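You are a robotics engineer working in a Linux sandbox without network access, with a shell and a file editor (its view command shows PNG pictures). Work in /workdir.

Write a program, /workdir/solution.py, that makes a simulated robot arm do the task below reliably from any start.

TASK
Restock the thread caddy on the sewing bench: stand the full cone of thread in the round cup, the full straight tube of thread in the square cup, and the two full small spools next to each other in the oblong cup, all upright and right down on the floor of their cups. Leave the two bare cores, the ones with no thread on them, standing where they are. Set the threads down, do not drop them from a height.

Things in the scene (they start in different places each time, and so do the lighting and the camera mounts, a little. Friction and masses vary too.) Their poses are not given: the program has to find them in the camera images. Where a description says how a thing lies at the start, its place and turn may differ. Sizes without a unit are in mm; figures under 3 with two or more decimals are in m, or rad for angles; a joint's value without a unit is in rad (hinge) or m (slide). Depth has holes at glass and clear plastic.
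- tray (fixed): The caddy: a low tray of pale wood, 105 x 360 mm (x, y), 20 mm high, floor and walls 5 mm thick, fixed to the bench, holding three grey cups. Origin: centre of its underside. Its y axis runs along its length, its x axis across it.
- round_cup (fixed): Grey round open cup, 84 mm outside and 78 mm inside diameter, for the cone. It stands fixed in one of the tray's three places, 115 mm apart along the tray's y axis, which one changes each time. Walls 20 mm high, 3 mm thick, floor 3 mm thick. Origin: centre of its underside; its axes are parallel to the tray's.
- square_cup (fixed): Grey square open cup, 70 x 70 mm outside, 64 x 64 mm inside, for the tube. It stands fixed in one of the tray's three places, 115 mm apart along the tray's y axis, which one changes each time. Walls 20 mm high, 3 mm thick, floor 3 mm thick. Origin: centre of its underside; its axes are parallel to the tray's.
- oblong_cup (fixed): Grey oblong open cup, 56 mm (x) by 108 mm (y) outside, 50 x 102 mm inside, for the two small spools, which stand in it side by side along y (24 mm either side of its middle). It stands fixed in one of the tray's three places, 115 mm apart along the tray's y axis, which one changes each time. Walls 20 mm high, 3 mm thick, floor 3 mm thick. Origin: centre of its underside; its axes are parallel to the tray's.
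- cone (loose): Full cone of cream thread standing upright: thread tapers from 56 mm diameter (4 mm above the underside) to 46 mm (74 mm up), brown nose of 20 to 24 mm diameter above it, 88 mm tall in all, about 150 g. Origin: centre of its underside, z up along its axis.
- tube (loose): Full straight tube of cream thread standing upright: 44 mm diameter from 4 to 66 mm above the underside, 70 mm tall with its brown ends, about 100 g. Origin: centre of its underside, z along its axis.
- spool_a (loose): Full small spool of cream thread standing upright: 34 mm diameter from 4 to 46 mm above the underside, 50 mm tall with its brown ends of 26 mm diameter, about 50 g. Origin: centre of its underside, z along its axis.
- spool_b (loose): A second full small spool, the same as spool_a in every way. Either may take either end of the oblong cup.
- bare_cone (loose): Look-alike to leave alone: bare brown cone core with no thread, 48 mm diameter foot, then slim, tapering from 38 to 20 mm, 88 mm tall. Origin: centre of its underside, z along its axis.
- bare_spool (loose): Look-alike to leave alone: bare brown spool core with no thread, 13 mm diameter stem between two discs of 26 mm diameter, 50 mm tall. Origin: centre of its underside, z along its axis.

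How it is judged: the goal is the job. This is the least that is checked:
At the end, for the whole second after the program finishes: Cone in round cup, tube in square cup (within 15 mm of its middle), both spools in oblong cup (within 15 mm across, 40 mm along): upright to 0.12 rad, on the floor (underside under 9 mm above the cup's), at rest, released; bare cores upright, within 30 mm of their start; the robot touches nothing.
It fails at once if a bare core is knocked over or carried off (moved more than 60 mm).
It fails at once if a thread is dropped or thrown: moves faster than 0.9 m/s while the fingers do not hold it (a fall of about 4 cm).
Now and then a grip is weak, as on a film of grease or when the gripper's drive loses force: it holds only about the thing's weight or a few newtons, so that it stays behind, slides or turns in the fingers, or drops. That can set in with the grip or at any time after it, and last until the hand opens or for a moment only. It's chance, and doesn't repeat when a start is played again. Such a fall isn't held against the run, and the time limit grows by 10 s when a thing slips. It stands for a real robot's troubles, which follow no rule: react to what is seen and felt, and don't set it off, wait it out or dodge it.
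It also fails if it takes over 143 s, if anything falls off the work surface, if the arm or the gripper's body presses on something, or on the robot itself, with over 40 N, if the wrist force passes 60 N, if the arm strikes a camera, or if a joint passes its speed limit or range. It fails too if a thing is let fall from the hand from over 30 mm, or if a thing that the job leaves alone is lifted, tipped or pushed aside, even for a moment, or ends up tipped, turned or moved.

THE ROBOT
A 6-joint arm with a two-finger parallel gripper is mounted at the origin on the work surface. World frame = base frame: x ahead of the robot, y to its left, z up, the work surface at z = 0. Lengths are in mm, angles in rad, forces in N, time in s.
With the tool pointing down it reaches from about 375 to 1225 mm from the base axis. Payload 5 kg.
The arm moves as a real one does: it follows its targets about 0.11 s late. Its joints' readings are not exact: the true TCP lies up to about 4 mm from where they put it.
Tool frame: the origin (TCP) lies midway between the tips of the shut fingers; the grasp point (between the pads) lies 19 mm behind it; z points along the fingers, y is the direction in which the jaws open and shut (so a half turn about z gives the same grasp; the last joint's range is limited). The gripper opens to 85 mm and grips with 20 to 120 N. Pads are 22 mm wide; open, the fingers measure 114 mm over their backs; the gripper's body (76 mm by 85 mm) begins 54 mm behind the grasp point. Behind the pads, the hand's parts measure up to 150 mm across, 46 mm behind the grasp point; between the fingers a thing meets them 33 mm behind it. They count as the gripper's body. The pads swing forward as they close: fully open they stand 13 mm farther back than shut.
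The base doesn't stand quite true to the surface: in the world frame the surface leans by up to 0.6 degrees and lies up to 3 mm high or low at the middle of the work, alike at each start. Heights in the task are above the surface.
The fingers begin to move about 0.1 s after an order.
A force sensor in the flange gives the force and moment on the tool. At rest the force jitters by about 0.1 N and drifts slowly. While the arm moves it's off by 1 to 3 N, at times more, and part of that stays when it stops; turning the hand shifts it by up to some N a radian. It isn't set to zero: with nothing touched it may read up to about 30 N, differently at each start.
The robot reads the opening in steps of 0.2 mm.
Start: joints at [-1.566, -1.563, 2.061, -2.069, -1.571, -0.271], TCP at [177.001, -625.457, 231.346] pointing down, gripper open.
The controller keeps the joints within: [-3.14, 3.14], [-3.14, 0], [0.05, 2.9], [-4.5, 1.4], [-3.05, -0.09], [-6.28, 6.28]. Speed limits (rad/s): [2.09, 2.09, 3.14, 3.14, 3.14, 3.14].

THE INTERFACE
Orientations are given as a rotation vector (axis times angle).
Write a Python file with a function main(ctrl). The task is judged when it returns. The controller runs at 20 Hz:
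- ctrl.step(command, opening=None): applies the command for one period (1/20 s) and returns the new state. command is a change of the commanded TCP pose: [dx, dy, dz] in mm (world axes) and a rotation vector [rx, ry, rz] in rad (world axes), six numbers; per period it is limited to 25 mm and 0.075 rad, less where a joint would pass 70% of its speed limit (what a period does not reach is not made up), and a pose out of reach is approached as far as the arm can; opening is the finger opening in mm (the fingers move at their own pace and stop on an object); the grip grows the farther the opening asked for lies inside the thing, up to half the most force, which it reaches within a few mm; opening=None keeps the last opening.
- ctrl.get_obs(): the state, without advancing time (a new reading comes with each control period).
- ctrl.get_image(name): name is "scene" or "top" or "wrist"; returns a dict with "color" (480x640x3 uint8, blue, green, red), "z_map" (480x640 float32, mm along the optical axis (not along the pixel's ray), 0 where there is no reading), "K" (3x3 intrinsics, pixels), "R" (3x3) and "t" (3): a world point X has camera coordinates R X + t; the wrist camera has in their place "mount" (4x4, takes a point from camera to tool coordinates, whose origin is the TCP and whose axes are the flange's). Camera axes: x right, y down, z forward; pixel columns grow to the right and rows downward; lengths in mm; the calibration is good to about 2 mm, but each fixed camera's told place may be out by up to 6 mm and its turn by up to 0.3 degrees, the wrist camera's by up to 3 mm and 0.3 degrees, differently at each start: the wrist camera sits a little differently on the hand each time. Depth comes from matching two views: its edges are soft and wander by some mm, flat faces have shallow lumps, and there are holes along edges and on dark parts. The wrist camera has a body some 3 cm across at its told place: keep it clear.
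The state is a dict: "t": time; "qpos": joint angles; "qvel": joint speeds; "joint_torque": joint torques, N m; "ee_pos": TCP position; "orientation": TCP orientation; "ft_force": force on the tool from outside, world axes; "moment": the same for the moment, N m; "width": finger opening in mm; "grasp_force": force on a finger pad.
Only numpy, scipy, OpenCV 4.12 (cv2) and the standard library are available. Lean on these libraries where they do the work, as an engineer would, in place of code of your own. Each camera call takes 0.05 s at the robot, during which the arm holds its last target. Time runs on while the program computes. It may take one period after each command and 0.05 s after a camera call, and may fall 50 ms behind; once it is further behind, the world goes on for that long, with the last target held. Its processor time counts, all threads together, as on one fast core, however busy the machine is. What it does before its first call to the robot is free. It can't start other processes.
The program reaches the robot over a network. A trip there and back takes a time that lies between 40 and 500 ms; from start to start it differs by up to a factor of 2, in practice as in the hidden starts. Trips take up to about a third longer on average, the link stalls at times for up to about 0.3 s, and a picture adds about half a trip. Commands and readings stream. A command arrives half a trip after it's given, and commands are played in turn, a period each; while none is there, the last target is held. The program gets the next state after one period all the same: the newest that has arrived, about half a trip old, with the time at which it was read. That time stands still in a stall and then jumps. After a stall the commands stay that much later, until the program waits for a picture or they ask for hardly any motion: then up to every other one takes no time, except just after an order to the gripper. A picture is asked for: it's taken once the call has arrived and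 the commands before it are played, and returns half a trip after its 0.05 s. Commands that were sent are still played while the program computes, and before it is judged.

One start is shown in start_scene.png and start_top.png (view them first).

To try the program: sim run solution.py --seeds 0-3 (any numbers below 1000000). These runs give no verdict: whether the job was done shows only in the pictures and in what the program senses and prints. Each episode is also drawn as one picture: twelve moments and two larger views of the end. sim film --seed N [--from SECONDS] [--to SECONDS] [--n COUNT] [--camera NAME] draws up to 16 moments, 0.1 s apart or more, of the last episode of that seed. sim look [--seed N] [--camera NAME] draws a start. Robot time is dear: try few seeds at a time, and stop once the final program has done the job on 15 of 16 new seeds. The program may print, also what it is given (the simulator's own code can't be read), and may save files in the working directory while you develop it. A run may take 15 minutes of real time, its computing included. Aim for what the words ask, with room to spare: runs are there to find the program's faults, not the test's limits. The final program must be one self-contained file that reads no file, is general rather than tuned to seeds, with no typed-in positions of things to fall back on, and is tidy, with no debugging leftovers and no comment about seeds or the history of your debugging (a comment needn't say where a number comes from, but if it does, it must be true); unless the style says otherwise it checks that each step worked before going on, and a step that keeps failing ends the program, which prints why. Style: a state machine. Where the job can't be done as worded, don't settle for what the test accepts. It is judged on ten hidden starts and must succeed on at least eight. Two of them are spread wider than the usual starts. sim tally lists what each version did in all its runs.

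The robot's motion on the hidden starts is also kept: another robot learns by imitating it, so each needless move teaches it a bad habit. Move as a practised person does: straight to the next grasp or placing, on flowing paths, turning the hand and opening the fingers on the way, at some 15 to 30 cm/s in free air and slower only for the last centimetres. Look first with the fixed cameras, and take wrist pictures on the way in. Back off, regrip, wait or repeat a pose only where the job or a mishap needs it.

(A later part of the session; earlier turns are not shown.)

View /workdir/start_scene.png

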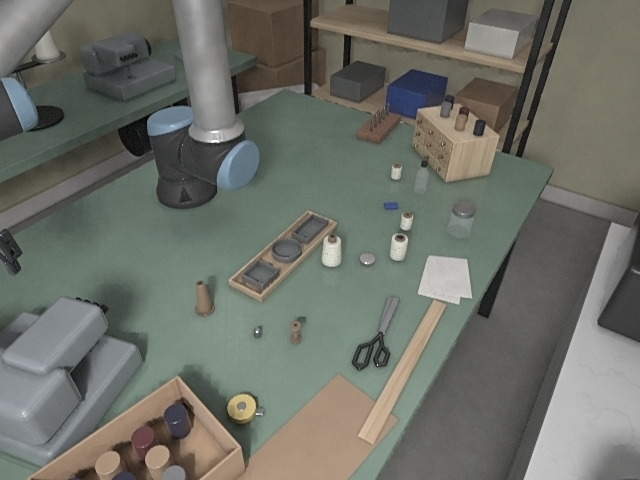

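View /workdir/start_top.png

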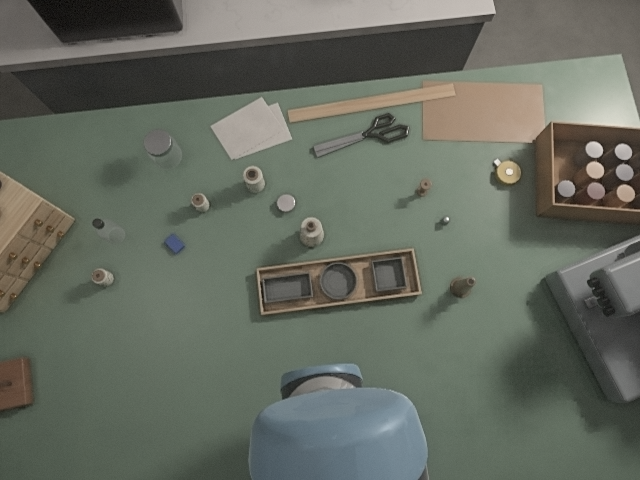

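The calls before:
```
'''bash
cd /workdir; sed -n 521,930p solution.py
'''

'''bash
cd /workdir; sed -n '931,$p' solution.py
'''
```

```text
                              unit(thread.axis + across @ change[3:]))

    def residuals(change):
        moved = at(change)
        return np.r_[moved.distance(pale), moved.distance(brown, True), 0.1 * change]

    return at(least_squares(residuals, np.zeros(5), loss=loss, ftol=2e-3, max_nfev=25).x)


def guesses_around(kind, centre):
    """Poses of a thread that may have come to rest any way up."""
    axes = [UP] + [(about("z", heading) * about("y", tilt)).apply(UP)
                   for tilt, count in ((np.pi / 2, 8), (np.pi / 4, 4), (np.pi, 1))
                   for heading in np.arange(count) * 2 * np.pi / count]
    return [Thread.centred(kind, centre, axis) for axis in axes]


def right_way_up(view, thread):
    """Point a tube's or spool's axis at its top, the end with the dark bore, if an end is seen."""
    if thread.kind is CONE:
        return thread
    sight = unit(view.camera.pos - thread.centre)
    outward = thread.axis * np.sign(thread.axis @ sight)
    middle = thread.centre + outward * thread.kind.height / 2
    angles = np.arange(12) * np.pi / 6
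    rim = turn_onto(UP, outward).apply(np.c_[np.cos(angles), np.sin(angles), np.zeros(12)])
    face = view.silhouette(middle + rim * 0.9 * thread.kind.head[3])
    hub = view.silhouette(middle + rim * 0.45 * thread.kind.head[3])
    brown = face & (view.colour == BROWN)
    if outward @ unit(view.camera.pos - middle) < 0.25 or brown.sum() < max(0.3 * face.sum(), 20):
        return thread
    tone = np.log(view.brightness) + 2 * view.redness
    bore = np.percentile(tone[hub], 15) < np.median(tone[brown]) - 0.25
    return Thread.centred(thread.kind, thread.centre, outward if bore else -outward)


def cream_patches(view, known, margin):
    """Middles of the raised cream patches that are not within the margin of a known thread."""
    mask = view.loose & (view.colour == CREAM) & (view.brightness > 0.8) & (np.abs(view.height - 66) < 42)
    for thread in known:
        mask[mask] = thread.distance(view.points[mask]) > margin
    labels, count = ndimage.label(grown(mask, 1))
    labels[~mask] = 0
    areas = ndimage.sum_labels(np.square(view.pixel_size), labels, np.arange(1, count + 1))
    return [np.median(view.points[labels == i + 1], axis=0).astype(float)
            for i in np.flatnonzero(areas > 150)]


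# ---------------------------------------------------------------------------- planning

FINGERTIPS = 4


def hand_spheres(opening):
    """Rows (x, y, z, radius) in the tool frame that cover the hand and wrist, fingertips first."""
    back = 13 * (opening / FULL_OPENING) ** 2.5
    half = opening / 2
    spheres = [(x, side * (half + 7), -back - depth, 7.5)
               for depth in (6.5, 19, 32) for side in (-1, 1) for x in (-5.5, 5.5)]
    for side in (-1, 1):
        spheres += [(0, side * (half + 12), -back - 50, 16), (0, side * (32 + 0.6 * half), -68, 19),
                    (0, side * 48, -88, 24), (-16, side * 20, -97, 24), (16, side * 20, -97, 24)]
    camera, flange, wrist = (68, 0, -142, 28), (0, 0, -190, 55), (0, 0, -WRIST_LENGTH, 80)
    return np.array(spheres + [camera, flange, wrist], float)


def placed(spheres, pose):
    """The spheres at a tool pose, with one more for the wrist joint next to the forearm."""
    wrist = pose.apply(-WRIST_LENGTH * UP)
    inward, forward = -unit(wrist * (1, 1, 0)), pose.forward
    joint = wrist + 120 * unit(inward - forward * (inward @ forward))
    return np.vstack([pose.apply(spheres[:, :3]), joint]), np.r_[spheres[:, 3], 90]


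class Obstacles:
    """The bench and what is on it, as columns that reach up to the given points."""

    def __init__(self, tops, bench_z):
        self.tops, self.bench_z = tops, bench_z

    def near(self, centres, radii, margin):
        """The columns that come within the margin of the spheres' bounding box."""
        reach = radii[:, None] + margin
        low, high = (centres - reach).min(axis=0), (centres + reach).max(axis=0)
        return self.tops[np.all(self.tops > low, axis=1) & np.all(self.tops[:, :2] < high[:2], axis=1)]

    def clearance(self, spheres, pose):
        """The least gap between the spheres and anything else, up to an ample one."""
        centres, radii = placed(spheres, pose)
        gaps = centres[:, 2] - radii - self.bench_z
        for group in (radii < 50, radii >= 50):
            tops = self.near(centres[group], radii[group], AMPLE_CLEARANCE)
            above = np.maximum(centres[group, 2:] - tops[:, 2], 0)
            distances = np.sqrt(cdist(centres[group, :2], tops[:, :2], "sqeuclidean") + above ** 2)
            gaps[group] = np.minimum(gaps[group], distances.min(axis=1, initial=np.inf) - radii[group])
        return min(gaps.min(), AMPLE_CLEARANCE)

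    def approach_clearance(self, spheres, pose):
        """The clearance at a pose and, if the hand leans, on the way there along the fingers."""
        room = self.clearance(spheres, pose)
        if room > 0 and pose.forward[2] > -0.95:
            for back in (20, 50, FAR_STAND_OFF):
                room = min(room, self.clearance(spheres, pose.shifted(-back * pose.forward)))
        return room

    def safe_height(self, spheres, pose):
        """The lowest TCP height, no lower than the pose's, at which the spheres pass over all."""
        centres, radii = placed(spheres, pose)
        below = np.full(len(radii), self.bench_z, float)
        for group in (radii < 50, radii >= 50):
            tops = self.near(centres[group], radii[group], TOP_MARGIN)
            under = cdist(centres[group, :2], tops[:, :2]) < radii[group, None] + SIDE_MARGIN
            below[group] = np.where(under, tops[:, 2], self.bench_z).max(axis=1, initial=self.bench_z)
        return pose.pos[2] + max(np.max(below + TOP_MARGIN + radii - centres[:, 2]), 0)

    def route(self, spheres, start, goal):
        """Waypoints (x, y, z, share of the turn) of a taut path over the obstacles."""
        turn = (goal.rot * start.rot.inv()).as_rotvec()
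        length = np.linalg.norm(goal.pos[:2] - start.pos[:2]) + TURN_LEVER * np.linalg.norm(turn)
        if length + abs(goal.pos[2] - start.pos[2]) < SIDE_MARGIN:
            return np.array([[*goal.pos, 1]])
        shares = np.linspace(0, 1, 2 + int(length / 25))
        line = start.pos + np.outer(shares, goal.pos - start.pos)
        reach = np.linalg.norm(line[:, :2], axis=1)
        line[:, :2] *= np.maximum(min(MIN_REACH + 25, reach[0], reach[-1]) / reach, 1)[:, None]
        line[:, 2] = min(start.pos[2], goal.pos[2])
        line[0, 2], line[-1, 2] = start.pos[2], goal.pos[2] + min(25, length / 4)
        heights = np.array([self.safe_height(spheres, Pose(pos, Rotation.from_rotvec(s * turn) * start.rot))
                            for s, pos in zip(shares, line)])
        for i in range(len(shares) - 1):
            slope = np.max((heights[i + 1:] - heights[i]) / (shares[i + 1:] - shares[i]))
            heights[i + 1] = heights[i] + slope * (shares[i + 1] - shares[i])
        return np.vstack([np.c_[line[:, :2], heights, shares], [*goal.pos, 1]])


def reachable(pose):
    wrist = pose.apply(-WRIST_LENGTH * UP)
    return -pose.forward[2] > np.cos(MAX_LEAN) and np.hypot(*wrist[:2]) > MIN_REACH - 25


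@dataclass(frozen=True)
class Grasp:
    """A way to grip a thread."""
    pose: Pose
    narrowest: float    # of the thread between the pads
    widest: float
    slack: float = JAW_SLACK

    @property
    def opening(self):
        return min(self.widest + self.slack, FULL_OPENING)

    @property
    def spheres(self):
        """The hand both open and shut, as the pads swing forward when they close."""
        return np.vstack([hand_spheres(self.opening), hand_spheres(self.narrowest)[:FINGERTIPS]])


def grasp_options(thread):
    """Yield (cost, grasp) for each way to grip a thread.

    The slant is the angle between the fingers and the thread's axis. Gripped without slant the
    thread can go into its cup, at 45 degrees it can be stood up, and at more it can only be
    laid down where there is more room.
    """
    if thread.tilt < STANDING_TILT:
        yield from body_grasps(thread, 0.0)
        return
    slants = np.radians((0, 45, -45, 90, -90, 135, -135))
    for cost, grasp in chain(*(body_grasps(thread, slant) for slant in slants), end_grasps(thread)):
        yield cost, grasp
        yield cost + 2, replace(grasp, slack=JAW_SLACK / 2)


def body_grasps(thread, slant):
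    """Grasps across the thread's body. Shallow ones, short of its axis, keep the fingers out of a cup."""
    kind, axis = thread.kind, thread.axis
    frame = about("z", np.arctan2(axis[1], axis[0])) * about("y", thread.tilt)
    surface = thread.surface - thread.base
    square_on = abs(np.cos(slant)) < 0.1
    depths = (13, 7, 2, -2, -5) if square_on else (13, 9, 5, 1) if slant else (0,)
    for roll in np.arange(24) * np.pi / 12:
        rot = frame * Rotation.from_euler("ZXY", (roll, np.pi, slant))
        _, jaws, forward = rot.as_matrix().T
        if -forward[2] < np.cos(MAX_LEAN):
            continue
        for depth in depths:    # of the TCP past the axis
            along = kind.height / 2 if slant else GRIP_HEIGHT
            if not square_on:
                excess = np.max((along * axis - surface) @ forward) + depth - MAX_INSERTION
                along += max(excess, 0) / np.cos(slant)
            pose = Pose(thread.base + along * axis + depth * forward, rot)
            cost = 7 * slant ** 2 + 8 * abs(jaws[2]) + 0.15 * (13 - depth) - min(depth, 0)
            yield cost, Grasp(pose, kind.narrowest + min(depth, 0), 2 * kind.radius)


def end_grasps(thread):
    """Grasps of a lying thread by its two ends."""
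    length = thread.kind.height
    for end in (-1, 1) if length < FULL_OPENING - 10 else ():
        rot = Rotation.align_vectors([end * thread.axis, -UP], [(0, 1, 0), UP], weights=(np.inf, 1))[0]
        for depth in (8, 3, -1, -4):
            yield 20 - 0.15 * depth, Grasp(Pose(thread.centre + depth * rot.apply(UP), rot), length, length)


def can_be_stood_up(thread, obstacles):
    """Whether a lying thread can be gripped at 45 degrees from either end."""
    spheres = hand_spheres(2 * thread.kind.radius + JAW_SLACK)
    for end in (-1, 1):
        forward = unit(end * thread.axis - UP)
        rot = Rotation.align_vectors([forward, UP], [UP, (1, 0, 0)], weights=(np.inf, 1))[0]
        pose = Pose(thread.centre + 10 * UP, rot)
        if not reachable(pose) or obstacles.approach_clearance(spheres, pose) < 12:
            return False
    return True


def setting_pose(held, point, rot):
    """The tool pose that rests the held thread on a point, with the hand turned as given."""
    return Pose(point - np.r_[rot.apply(held.centre)[:2], rot.apply(held.surface)[:, 2].min()], rot)


def setting_options(held, point, upright):
    """Tool poses, all the way round, that stand or lay the held thread on a point."""
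    rot = (turn_onto(held.axis, UP) if upright else
           Rotation.align_vectors([(1, 0, 0), -UP], [held.axis, UP], weights=(np.inf, 1))[0])
    offset = setting_pose(held, np.zeros(3), rot).pos
    turns = (about("z", heading) for heading in np.arange(24) * np.pi / 12)
    return [Pose(point + turn.apply(offset), turn * rot) for turn in turns]


# ------------------------------------------------------------------------------ motion

class Arm:
    """Streams smooth motion to the controller and takes wrist pictures."""

    def __init__(self, ctrl):
        self.ctrl = ctrl
        self.state = ctrl.get_obs()
        self.target = self.measured
        self.sent = deque([self.target] * 3, maxlen=3)
        self.opening = FULL_OPENING
        self.camera_error = np.zeros(3)

    @property
    def measured(self):
        return Pose(np.array(self.state["ee_pos"]), Rotation.from_rotvec(self.state["orientation"]))

    @property
    def force(self):
        return np.array(self.state["ft_force"])

    @property
    def grip(self):
        return np.array([self.state["grasp_force"], self.state["width"]])

    def step(self, pose=None):
        pose = pose or self.target
        command = np.r_[pose.pos - self.target.pos, (pose.rot * self.target.rot.inv()).as_rotvec()]
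        self.state = self.ctrl.step(command, self.opening)
        self.target = pose
        self.sent.append(pose)

    def hold(self, seconds, until=lambda: False):
        """Stand still for a time, or until the condition is met; returns whether it is."""
        for _ in range(round(seconds / PERIOD)):
            if until():
                return True
            self.step()
        return until()

    def glide(self, waypoints, rot, speed, ramp, opening=None, opening_at=0.5, until=lambda: False):
        """Follow waypoints (x, y, z, share of the turn to rot), with corners and ends eased.

        The opening is ordered at a share of the way. Returns False if cut short by the condition.
        """
        start = self.target
        turn = (rot * start.rot.inv()).as_rotvec()
        knots = np.vstack([[*start.pos, 0], waypoints])
        legs = np.diff(knots, axis=0) * (1, 1, 1, TURN_LEVER * np.linalg.norm(turn))
        distance = np.r_[0, np.cumsum(np.linalg.norm(legs, axis=1) + 1e-6)]
        marks = np.linspace(0, distance[-1], 2 + int(distance[-1] / (speed * PERIOD)))
        window = np.hanning(round(ramp / PERIOD) + 1)[1:-1]
        moves = np.column_stack([np.convolve(np.diff(np.interp(marks, distance, column)),
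                                             window / window.sum()) for column in knots.T])
        for i, point in enumerate(knots[0] + np.cumsum(moves, axis=0)):
            if opening is not None and i >= opening_at * len(moves):
                self.opening = opening
            self.step(Pose(point[:3], Rotation.from_rotvec(point[3] * turn) * start.rot))
            if until():
                return False
        return True

    def close_in(self, goal, speed, until):
        """The last centimetres: line up with the goal first, then go on along the fingers."""
        depth = (goal.pos - self.target.pos) @ goal.forward
        lined_up = goal.pos - goal.forward * max(depth - 8, 0)
        return self.glide([[*lined_up, 1], [*goal.pos, 1]], goal.rot, speed, NEAR_RAMP, until=until)

    def brake(self):
        move = self.sent[-1].pos - self.sent[-2].pos
        for share in (0.7, 0.4, 0.15, 0.0) if move.any() else ():
            self.step(self.target.shifted(share * move))

    def back_off(self, distance):
        """Take the load off after a bump, then withdraw along the fingers."""
        self.step(self.target.shifted(np.clip(self.measured.pos - self.target.pos, -14, 14)))
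        goal = self.target.pos - distance * self.target.forward
        self.glide([[*goal, 1]], self.target.rot, NEAR_SPEED, NEAR_RAMP)

    def feel_down(self, free_force, depth):
        """Creep down until something bears the load, at most by the depth; returns whether it did.

        The target never runs far ahead of the arm, which bounds the force however late the
        readings come.
        """
        lowest = self.target.pos[2] - depth
        for _ in range(round((0.6 + depth / 2) / PERIOD)):
            z, actual = self.target.pos[2], self.measured.pos[2]
            if self.force[2] - free_force[2] > TOUCH_FORCE:
                self.step(self.target.shifted(UP * max(actual - 0.1 - z, 0)))
                return True
            if actual < lowest + 0.3:
                break
            self.step(self.target.shifted(UP * np.clip(max(actual - TOUCH_LEAD, lowest) - z, -0.4, 0)))
        return False

    def look(self):
        """A wrist view, and the tool pose it was taken from: the arm runs two periods late."""
        self.step()
        image = self.ctrl.get_image("wrist")
        self.state = self.ctrl.get_obs()
        if np.linalg.norm(self.measured.pos - self.target.pos) > 3:
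            self.hold(0.5)
            self.target = self.measured
            self.sent.extend([self.target] * 3)
            image = self.ctrl.get_image("wrist")
        tool, mount = self.sent[0], image["mount"]
        self.sent.extend([self.target] * 3)
        camera = Pose(tool.apply(mount[:3, 3] - self.camera_error),
                      tool.rot * Rotation.from_matrix(mount[:3, :3]))
        return View(image, camera, stride=2), tool

    def calibrate_camera(self, view, tool):
        """Find the wrist camera's sideways error from where it sees the two open pads."""
        x, y, z = tool.inverse().apply(view.points[view.smooth]).T
        pads = (z > -45) & (z < -25) & (np.abs(x) < 20) & (np.abs(np.abs(y) - 45) < 15)
        left, right = pads & (y > 0), pads & (y < 0)
        if min(left.sum(), right.sum()) > 50:
            error = (np.percentile(x[pads], 90) - PAD_HALF_WIDTH,
                     (np.percentile(y[left], 30) + np.percentile(y[right], 70)) / 2, 0)
            self.camera_error += np.clip(error, -5, 5)

    def turning_cost(self, pose):
        """How far the hand must turn to a pose, and more if that winds up the last joint."""
        turn = (pose.rot * self.target.rot.inv()).as_rotvec()
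        swing = np.arctan2(pose.pos[1], pose.pos[0]) - np.arctan2(self.target.pos[1], self.target.pos[0])
        last_joint = self.state["qpos"][5] + swing - turn[2]
        return np.linalg.norm(turn) + 10 * max(abs(last_joint) - 4.2, 0)


# ----------------------------------------------------------------------------- the job

class State(Enum):
    SURVEY = "find the caddy and the threads with the fixed cameras"
    CHOOSE = "pick the next thread"
    APPROACH = "go above the thread and measure it"
    GRASP = "grip the thread"
    CARRY = "take the thread to its place"
    ALIGN = "measure the held thread and its place"
    SET_DOWN = "lower the thread until it touches"
    RELEASE = "let go and see that the thread stands"
    SEARCH = "find a thread that has gone astray"
    WITHDRAW = "lift the hand clear"
    DONE = "done"


@dataclass(eq=False)
class Item:
    """What is known of one of the four threads."""
    thread: Thread
    confirmed: bool = False    # seen with the wrist camera
    done: bool = False
    astray: bool = False       # it has slipped or been disturbed, so it may lie any way up
    visits: Counter = field(default_factory=Counter)


class Job:
    VISIT_LIMITS = {State.APPROACH: 14, State.GRASP: 7, State.ALIGN: 10, State.SEARCH: 12}

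    def __init__(self, ctrl):
        self.ctrl = ctrl
        self.arm = Arm(ctrl)
        self.home = self.arm.target
        self.surveys = 0
        self.trouble = "none noticed"
        self.items = []
        self.caddy = self.clutter = self.open_bench = self.free_spots = None
        self.bench_z = 0.0
        self.registered = False     # whether the survey has been shifted to agree with the wrist camera
        self.item = None            # the one being worked on
        self.grasp, self.room = None, 0.0
        self.held = None            # the thread in the tool frame
        self.steady_grip = None     # the grip's readings when the held thread was last measured
        self.slot = self.spot = None    # its destination: a place along its cup, or on the bench
        self.setting = None         # tool pose at which it will touch down
        self.searched = []          # places already looked at in the present search
        self.lookouts = []          # wider views still to be tried in it

    def run(self):
```

```text
        handlers = {State.SURVEY: self.survey, State.CHOOSE: self.choose, State.APPROACH: self.approach,
                    State.GRASP: self.grip, State.CARRY: self.carry, State.ALIGN: self.align,
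                    State.SET_DOWN: self.set_down, State.RELEASE: self.release,
                    State.SEARCH: self.search, State.WITHDRAW: self.withdraw}
        state = State.SURVEY
        while state is not State.DONE:
            if state in self.VISIT_LIMITS:
                self.item.visits[state] += 1
                if self.item.visits[state] > self.VISIT_LIMITS[state]:
                    raise Failure(f"cannot {state.value} ({self.kind.name}); last trouble: {self.trouble}")
            state = handlers[state]()

    # States

    def survey(self):
        self.surveys += 1
        top, side = (View.fixed(self.ctrl.get_image(name)) for name in ("top", "scene"))
        self.caddy, threads = find_caddy(top), find_standing_threads(top, side, 12 * self.surveys)
        if self.caddy is None or len(threads) < 4:
            if self.surveys == 4:
                raise Failure("the caddy is not to be found" if self.caddy is None else
                              f"of the threads only {[t.kind.name for t in threads]} are to be found")
            return State.SURVEY
        wrist, tool = self.arm.look()
        self.arm.calibrate_camera(wrist, tool)
        self.clutter = find_clutter([top, wrist], self.caddy, threads, ceiling=self.home.pos[2] - 5)
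        self.open_bench, spots = find_open_bench(top, 1), find_open_bench(top, 14)
        self.free_spots = spots[(np.abs(np.linalg.norm(spots, axis=1) - 650) < 200) & (spots[:, 0] > 250)]
        self.items = [Item(thread) for thread in threads]
        return State.CHOOSE

    def choose(self):
        """Threads gone astray come first, then the nearest that there is room to grip."""
        waiting = [item for item in self.items if not item.done]
        if not waiting:
            return State.WITHDRAW
        waiting.sort(key=lambda item: (not item.astray,
                                       np.linalg.norm(item.thread.base - self.arm.target.pos)))
        roomy = (item for item in waiting if item.astray or self.plan_grasp(item)[1] > 12)
        self.item = next(roomy, waiting[0])
        return State.APPROACH

    def approach(self):
        item, expected = self.item, self.item.thread
        self.grasp, _ = self.plan_grasp(item)
        if self.grasp is None:
            raise Failure(f"the {self.kind.name} lies where the hand cannot reach it")
        pose = self.grasp.pose
        insertion = np.max((pose.pos - expected.surface) @ pose.forward)
        gap = 22 if self.registered else 40
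        stand_off = insertion + gap if expected.tilt < STANDING_TILT else FAR_STAND_OFF
        self.travel(pose.shifted(-stand_off * pose.forward), self.grasp.opening)

        view, _ = self.look()
        if not self.measure(item, view):
            return self.lose("is not where it was expected")
        if not self.registered:
            self.register(item.thread.base - expected.base)
        if item.done:
            return State.CHOOSE
        if item.astray and np.linalg.norm(item.thread.base - expected.base) > 8:
            return self.report("has moved, or lies the other way round", State.APPROACH)
        if self.adjust_grasp():
            return State.GRASP
        item.visits["no room"] += 1
        if item.visits["no room"] > 3:
            raise Failure(f"there is no room for the fingers round the {self.kind.name}")
        return State.APPROACH

    def grip(self):
        arm, grasp = self.arm, self.grasp
        free_force = arm.force
        speed = NEAR_SPEED if self.room > 6 else NEAR_SPEED / 3
        if not arm.close_in(grasp.pose, speed, until=lambda: self.bumped(free_force)):
            arm.back_off(30)
            self.item.astray = True
            return self.report("was bumped by the fingers", State.APPROACH)
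        arm.opening = grasp.narrowest - 7
        firm = arm.hold(1.2, until=lambda: not self.grip_is_weak())
        if not firm or not grasp.narrowest - 4.5 < arm.state["width"] < grasp.widest + 4:
            self.open_jaws()
            return self.report("is not firmly gripped", State.APPROACH)
        held = self.item.thread.moved(grasp.pose.inverse())
        self.held = held.shifted((0, -held.centre[1], 0))
        return State.CARRY

    def carry(self):
        """A grip that goes weak as the thread leaves the bench is put back to be taken afresh."""
        arm, origin = self.arm, self.item.thread
        from_bench = origin.tilt < STANDING_TILT and origin.base[2] < self.bench_z + 3

        def weak_at_lift_off():
            return (from_bench and self.grip_is_weak()
                    and np.linalg.norm(arm.measured.pos - self.grasp.pose.pos) < 25)

        self.plan_destination()
        lift = 35 + (CUP_RIM - CUP_FLOOR if self.spot is None else 0)
        if self.travel(self.setting.shifted(lift * UP), until=lambda: self.hand_is_empty() or weak_at_lift_off()):
            return State.ALIGN
        if not self.hand_is_empty():
            arm.brake()
            arm.hold(0.3, until=self.hand_is_empty)
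        if self.hand_is_empty():
            return self.lose("slipped out of the fingers")
        if not self.grip_is_weak():
            return self.report("was loose in the fingers for a moment", State.CARRY)
        self.spot = origin.base
        return self.report("is only weakly gripped", State.ALIGN)

    def align(self):
        self.steady_grip = self.arm.grip
        view, tool = self.look()
        held = self.held
        slid = [held.shifted(tool.rot.inv().apply(-drop * UP)) for drop in (0, 12, 24)]
        turned = [held.moved(Pose(np.zeros(3), about("y", angle))) for angle in (-0.5, 0.5, -1, 1)]
        thread = fit_thread(view, [guess.moved(tool) for guess in slid + turned], self.others(self.item))
        if self.hand_is_empty() or (thread is None and self.arm.state["grasp_force"] < 0.3):
            return self.lose("slipped out of the fingers")
        if self.grip_has_changed():
            return self.report("is shifting in the fingers", State.ALIGN)
        if thread is None:
            return self.report("cannot be made out in the hand", State.ALIGN)
        self.held = thread.moved(tool.inverse())
        if self.held.axis @ held.axis < np.cos(0.3):
            return self.report("has turned in the fingers", State.CARRY)

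        if self.spot is None:
            caddy = refine_caddy(view, self.caddy)
            if caddy is None:
                return self.report("is above a cup that cannot be made out", State.ALIGN)
            self.caddy = caddy
            point = view.on_bench(caddy.floor_point(self.kind.cup, self.slot)[:2], CUP_FLOOR)
        else:
            point = view.on_bench(self.spot[:2])
        self.bench_z = view.bench_z(point)
        correction = turn_onto(thread.axis, UP if thread.tilt < np.pi / 4 else unit(thread.axis * (1, 1, 0)))
        rot = tool.rot if correction.magnitude() < 0.06 else correction * tool.rot
        self.setting = setting_pose(self.held, point, rot)
        return State.SET_DOWN

    def set_down(self):
        arm = self.arm
        free_force = arm.force
        gap = 1.0 if self.spot is None else 3.0
        above = self.setting.shifted(gap * UP)
        waypoints = [[*above.pos[:2], max(arm.target.pos[2] - 8, above.pos[2]), 1], [*above.pos, 1]]
        if not arm.glide(waypoints, above.rot, NEAR_SPEED, NEAR_RAMP,
                         until=lambda: self.grip_has_changed() or self.bumped(free_force)):
            arm.back_off(5)
            return self.report("slipped or touched on the way down", State.ALIGN)
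        if not arm.feel_down(free_force, gap + (1 if self.grip_is_weak() else 3)):
            return self.report("was not felt to touch down, as happens with a weak grip", State.RELEASE)
        return State.RELEASE

    def release(self):
        item = self.item
        item.thread, self.held = self.held.moved(self.arm.target), None
        self.open_jaws()
        view, _ = self.look()
        if not self.measure(item, view):
            return self.lose("did not stay where it was put")
        if item.done:
            return State.CHOOSE
        item.astray = True
        if self.spot is None:
            return self.report("does not stand properly in its cup", State.APPROACH)
        return State.GRASP if item.thread.tilt < STANDING_TILT and self.adjust_grasp() else State.APPROACH

    def search(self):
        """Look from here; failing that, move to where a camera shows cream, or to a better view."""
        item, arm = self.item, self.arm
        last_seen = item.thread.centre
        view, _ = self.look()
        for patch in self.strays(view, last_seen, margin=8)[:2]:
            centre = patch + 0.7 * self.kind.radius * unit(patch - view.camera.pos)
            if self.measure(item, view, guesses_around(self.kind, centre)):
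                self.clutter = self.clutter[item.thread.distance(self.clutter + self.bench_z * UP) > 8]
                self.recheck_neighbours(last_seen, view)
                return State.CHOOSE

        for camera in ("wrist", "scene", "top"):
            if camera != "wrist":
                view = View.fixed(self.ctrl.get_image(camera))
                view.hide(lambda points: self.caddy.contains(points, 10))
            for patch in self.strays(view, last_seen, margin=12 if camera == "wrist" else 25):
                if all(np.linalg.norm(patch - tried) > 30 for tried in self.searched):
                    self.searched.append(patch)
                    self.travel(self.lookout(patch, 140), FULL_OPENING)
                    return State.SEARCH
        if not self.lookouts:
            raise Failure(f"the {self.kind.name} is nowhere on the bench within reach")
        self.travel(self.lookouts.pop(0), FULL_OPENING)
        return State.SEARCH

    def withdraw(self):
        arm = self.arm
        height = self.obstacles().safe_height(hand_spheres(arm.opening), arm.target)
        arm.glide([[*arm.target.pos[:2], height + 15, 1]], arm.target.rot, TRAVEL_SPEED, TRAVEL_RAMP)
        return State.DONE

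    # Senses

    @property
    def kind(self):
        return self.item.thread.kind

    def others(self, item):
        return [other.thread for other in self.items if other is not item]

    def look(self):
        """A wrist view in which the hand and the caddy do not count as loose things."""
        view, tool = self.arm.look()
        half = self.arm.state["width"] / 2

        def is_hand(points):
            _, y, z = tool.inverse().apply(points).T
            return (z < -65) | ((z < 4) & (np.abs(y) > half - 1.5))

        view.hide(is_hand)
        view.hide(lambda points: self.caddy.contains(points, 4))
        return view, tool

    def hand_is_empty(self):
        return self.arm.state["width"] < self.grasp.narrowest - 4.5 and self.arm.state["grasp_force"] < 3

    def grip_is_weak(self):
        return self.arm.state["grasp_force"] < FIRM_GRIP

    def grip_has_changed(self):
        """A steady grip reads the same throughout; a slip shows in its force or its width."""
        return bool(np.any(np.abs(self.arm.grip - self.steady_grip) > (0.8, 0.3)))

    def bumped(self, free_force):
        return np.linalg.norm(self.arm.force - free_force) > BUMP_FORCE

    def measure(self, item, view, guesses=None):
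        """Update a free thread's pose from a wrist view; returns whether it was found."""
        thread = fit_thread(view, guesses or [item.thread], self.others(item))
        if thread is None:
            return False
        bench_z = view.bench_z(thread.centre)
        lowest = thread.surface[:, 2].min() - bench_z
        if not -5 < lowest < (CUP_RIM + 20 if item.astray else CUP_FLOOR + 5):
            return False
        if guesses and thread.kind is not CONE and thread.axis[2] < 0:
            thread = Thread.centred(thread.kind, thread.centre, -thread.axis)
        if item.astray:
            thread = right_way_up(view, thread)
        if thread.tilt < STANDING_TILT and lowest < CUP_FLOOR + 4:
            thread = Thread.centred(thread.kind, thread.centre, UP)
        self.bench_z = bench_z
        item.thread, item.confirmed = thread, True
        item.done = self.is_in_place(item)
        return True

    def is_in_place(self, item):
        """Upright on its cup's floor; a spool must also leave room for the other."""
        thread = item.thread
        cup = thread.kind.cup
        offset = self.caddy.in_cup_frame(cup, thread.base)
        inside = outline_distance(offset, CUP_OUTLINES[cup]) < -(CUP_WALL + thread.kind.radius - 4)
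        leaves_room = thread.kind is not SPOOL or abs(offset[1]) > SPOOL_SLOT - 6 or self.taken_slots(item)
        on_floor = abs(thread.base[2] - self.bench_z - CUP_FLOOR) < 4
        return bool(thread.tilt < STANDING_TILT and inside and on_floor and leaves_room)

    def strays(self, view, last_seen, margin):
        """Cream patches on the open bench that could be the missing thread, nearest first.

        Until a thread has been seen from close by, it may also be what was taken for clutter.
        """
        def plausible(patch):
            tall = self.clutter[self.clutter[:, 2] > max(patch[2] - 10, 25), :2]
            on_clutter = np.any(np.linalg.norm(tall - patch[:2], axis=1) < 10)
            return (np.linalg.norm(self.open_bench - patch[:2], axis=1).min() < 75
                    and not (on_clutter and self.item.confirmed))

        return sorted(filter(plausible, cream_patches(view, self.others(self.item), margin)),
                      key=lambda patch: np.linalg.norm(patch - last_seen))

    def register(self, offset):
        """Shift all that the overhead camera saw by its error, as shown by the wrist camera."""
        offset = offset * (1, 1, 0)
        self.clutter = self.clutter + offset
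        self.free_spots = self.free_spots + offset[:2]
        self.caddy = replace(self.caddy, origin=self.caddy.origin + offset + self.bench_z * UP)
        for item in self.items:
            if item is not self.item:
                item.thread = item.thread.shifted(offset + self.bench_z * UP)
        self.registered = True

    def recheck_neighbours(self, fell_from, view):
        """A falling thread may have knocked others; those not seen to be in place get another look."""
        for other in self.items:
            gaps = [np.linalg.norm((other.thread.centre - point)[:2])
                    for point in (fell_from, self.item.thread.centre)]
            if other is not self.item and other.done and min(gaps) < 110 and not self.measure(other, view):
                other.done = False

    # Plans

    def obstacles(self, without=None):
        threads = [item.thread.surface for item in self.items if item is not without]
        return Obstacles(np.vstack([self.clutter + self.bench_z * UP, self.caddy.rims, *threads]),
                         self.bench_z)

    def taken_slots(self, item):
        return [np.copysign(SPOOL_SLOT, self.caddy.in_cup_frame("oblong", other.thread.base)[1])
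                for other in self.items if other is not item and other.done and other.thread.kind is SPOOL]

    def best_option(self, options, obstacles):
        """Of (cost, grasp, tag) options, the one with least turn and most room: (grasp, tag, room)."""
        ranked = sorted(((cost + self.arm.turning_cost(grasp.pose), grasp, tag)
                         for cost, grasp, tag in options if reachable(grasp.pose)), key=lambda o: o[0])
        best, least = (None, None, -np.inf), np.inf
        for cost, grasp, tag in ranked:
            if cost >= least:
                break
            room = obstacles.approach_clearance(grasp.spheres, grasp.pose)
            cost += 0.25 * (AMPLE_CLEARANCE - room) + 2 * max(MIN_CLEARANCE + 3 - room, 0)
            cost += 50 * (room < MIN_CLEARANCE)
            if cost < least:
                best, least = (grasp, tag, room), cost
        return best

    def plan_grasp(self, item):
        """The best grasp and the room it leaves round the hand."""
        options = ((cost, grasp, None) for cost, grasp in grasp_options(item.thread))
        grasp, _, room = self.best_option(options, self.obstacles(without=item))
        return grasp, room

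    def adjust_grasp(self):
        """Take the best grasp that the hand can go straight into as it is; returns whether there is one."""
        arm = self.arm
        options = ((cost, grasp, None) for cost, grasp in grasp_options(self.item.thread)
                   if grasp.opening == arm.opening and grasp.pose.rot.approx_equal(arm.target.rot, 0.3))
        grasp, _, self.room = self.best_option(options, self.obstacles(without=self.item))
        if self.room < MIN_CLEARANCE - 1:
            return False
        self.grasp = grasp
        return True

    def plan_destination(self):
        """The thread's cup if it hangs about straight down the fingers, else a free spot of bench."""
        obstacles = self.obstacles(without=self.item)
        slant = np.arccos(np.clip(-self.held.axis[2], -1, 1))
        if slant < 0.3:
            self.spot = None
            best, self.slot, room = self.best_option(self.cup_options(), obstacles)
        else:
            options = self.bench_options(obstacles, upright=slant < MAX_LEAN - 0.02)
            best, self.spot, room = self.best_option(options, obstacles)
        if room < MIN_CLEARANCE / 2:
            raise Failure(f"there is no room to set the {self.kind.name} down")
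        self.setting = best.pose

    def cup_options(self):
        slots = {-SPOOL_SLOT, SPOOL_SLOT} - set(self.taken_slots(self.item)) if self.kind is SPOOL else {0}
        return [(np.linalg.norm(pose.pos - self.arm.target.pos) / 200, replace(self.grasp, pose=pose), slot)
                for slot in slots
                for pose in setting_options(self.held, self.caddy.floor_point(self.kind.cup, slot), True)]

    def bench_options(self, obstacles, upright):
        here = self.arm.target.pos
        spots = self.free_spots[np.argsort(np.linalg.norm(self.free_spots - here[:2], axis=1))[:250]]
        gaps = cdist(spots, obstacles.tops[:, :2]).min(axis=1)
        spots = spots[gaps > min(55 if upright else 75, np.percentile(gaps, 90))]
        spots = thin(spots[:40], 10) if upright else thin(spots, 16)
        options = [(np.linalg.norm(spot - here) / 150, replace(self.grasp, pose=pose), spot)
                   for spot in np.c_[spots, np.full(len(spots), self.bench_z)]
                   for pose in setting_options(self.held, spot, upright)]
        if upright:
            return options
        options.sort(key=lambda option: option[0] + self.arm.turning_cost(option[1].pose))
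        useful = (option for option in options if can_be_stood_up(self.held.moved(option[1].pose), obstacles))
        return list(islice(useful, 8)) or options

    def lookout(self, point, height):
        """A pose above a point with the fingers straight down."""
        rot = self.arm.target.rot
        xy = point[:2] * max(1, MIN_REACH / np.hypot(*point[:2]))
        pose = Pose(np.r_[xy, height], turn_onto(rot.apply(UP), -UP) * rot)
        safe = self.obstacles(without=self.item).safe_height(hand_spheres(FULL_OPENING), pose)
        return pose.shifted((safe - height) * UP)

    # Actions

    def travel(self, goal, opening=None, until=lambda: False):
        arm = self.arm
        spheres = hand_spheres(max(arm.state["width"], opening or 0))
        if self.held is not None:
            spheres = np.vstack([spheres, self.held.spheres])
        obstacles = self.obstacles(without=None if self.held is None else self.item)
        return arm.glide(obstacles.route(spheres, arm.target, goal), goal.rot,
                         TRAVEL_SPEED, TRAVEL_RAMP, opening=opening, until=until)

    def open_jaws(self):
        arm = self.arm
        arm.opening = self.grasp.opening
        if not arm.hold(1.5, until=lambda: arm.state["width"] > self.grasp.widest + 2):
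            raise Failure("the fingers do not open")

    def report(self, trouble, next_state):
        self.trouble = f"it {trouble}"
        print(f"{self.arm.state['t']:.1f} s: the {self.kind.name} {trouble}")
        return next_state

    def lose(self, trouble):
        """Give up on knowing where the thread is, and get ready to look for it."""
        item, arm = self.item, self.arm
        if self.held is not None:
            thread, self.held = self.held.moved(arm.measured), None
            item.thread = thread.shifted((self.bench_z - thread.surface[:, 2].min()) * UP)
            arm.opening = self.grasp.opening
            arm.brake()
            self.open_jaws()
        elif not item.confirmed:
            self.clutter = np.vstack([self.clutter, item.thread.surface])
        item.astray, item.done = True, False
        self.searched, self.lookouts = [], [self.lookout(item.thread.centre, 240), self.home]
        return self.report(trouble, State.SEARCH)


def main(ctrl):
    try:
        Job(ctrl).run()
        print("The caddy is restocked.")
    except Failure as failure:
        print(f"Stopped: {failure}")
```

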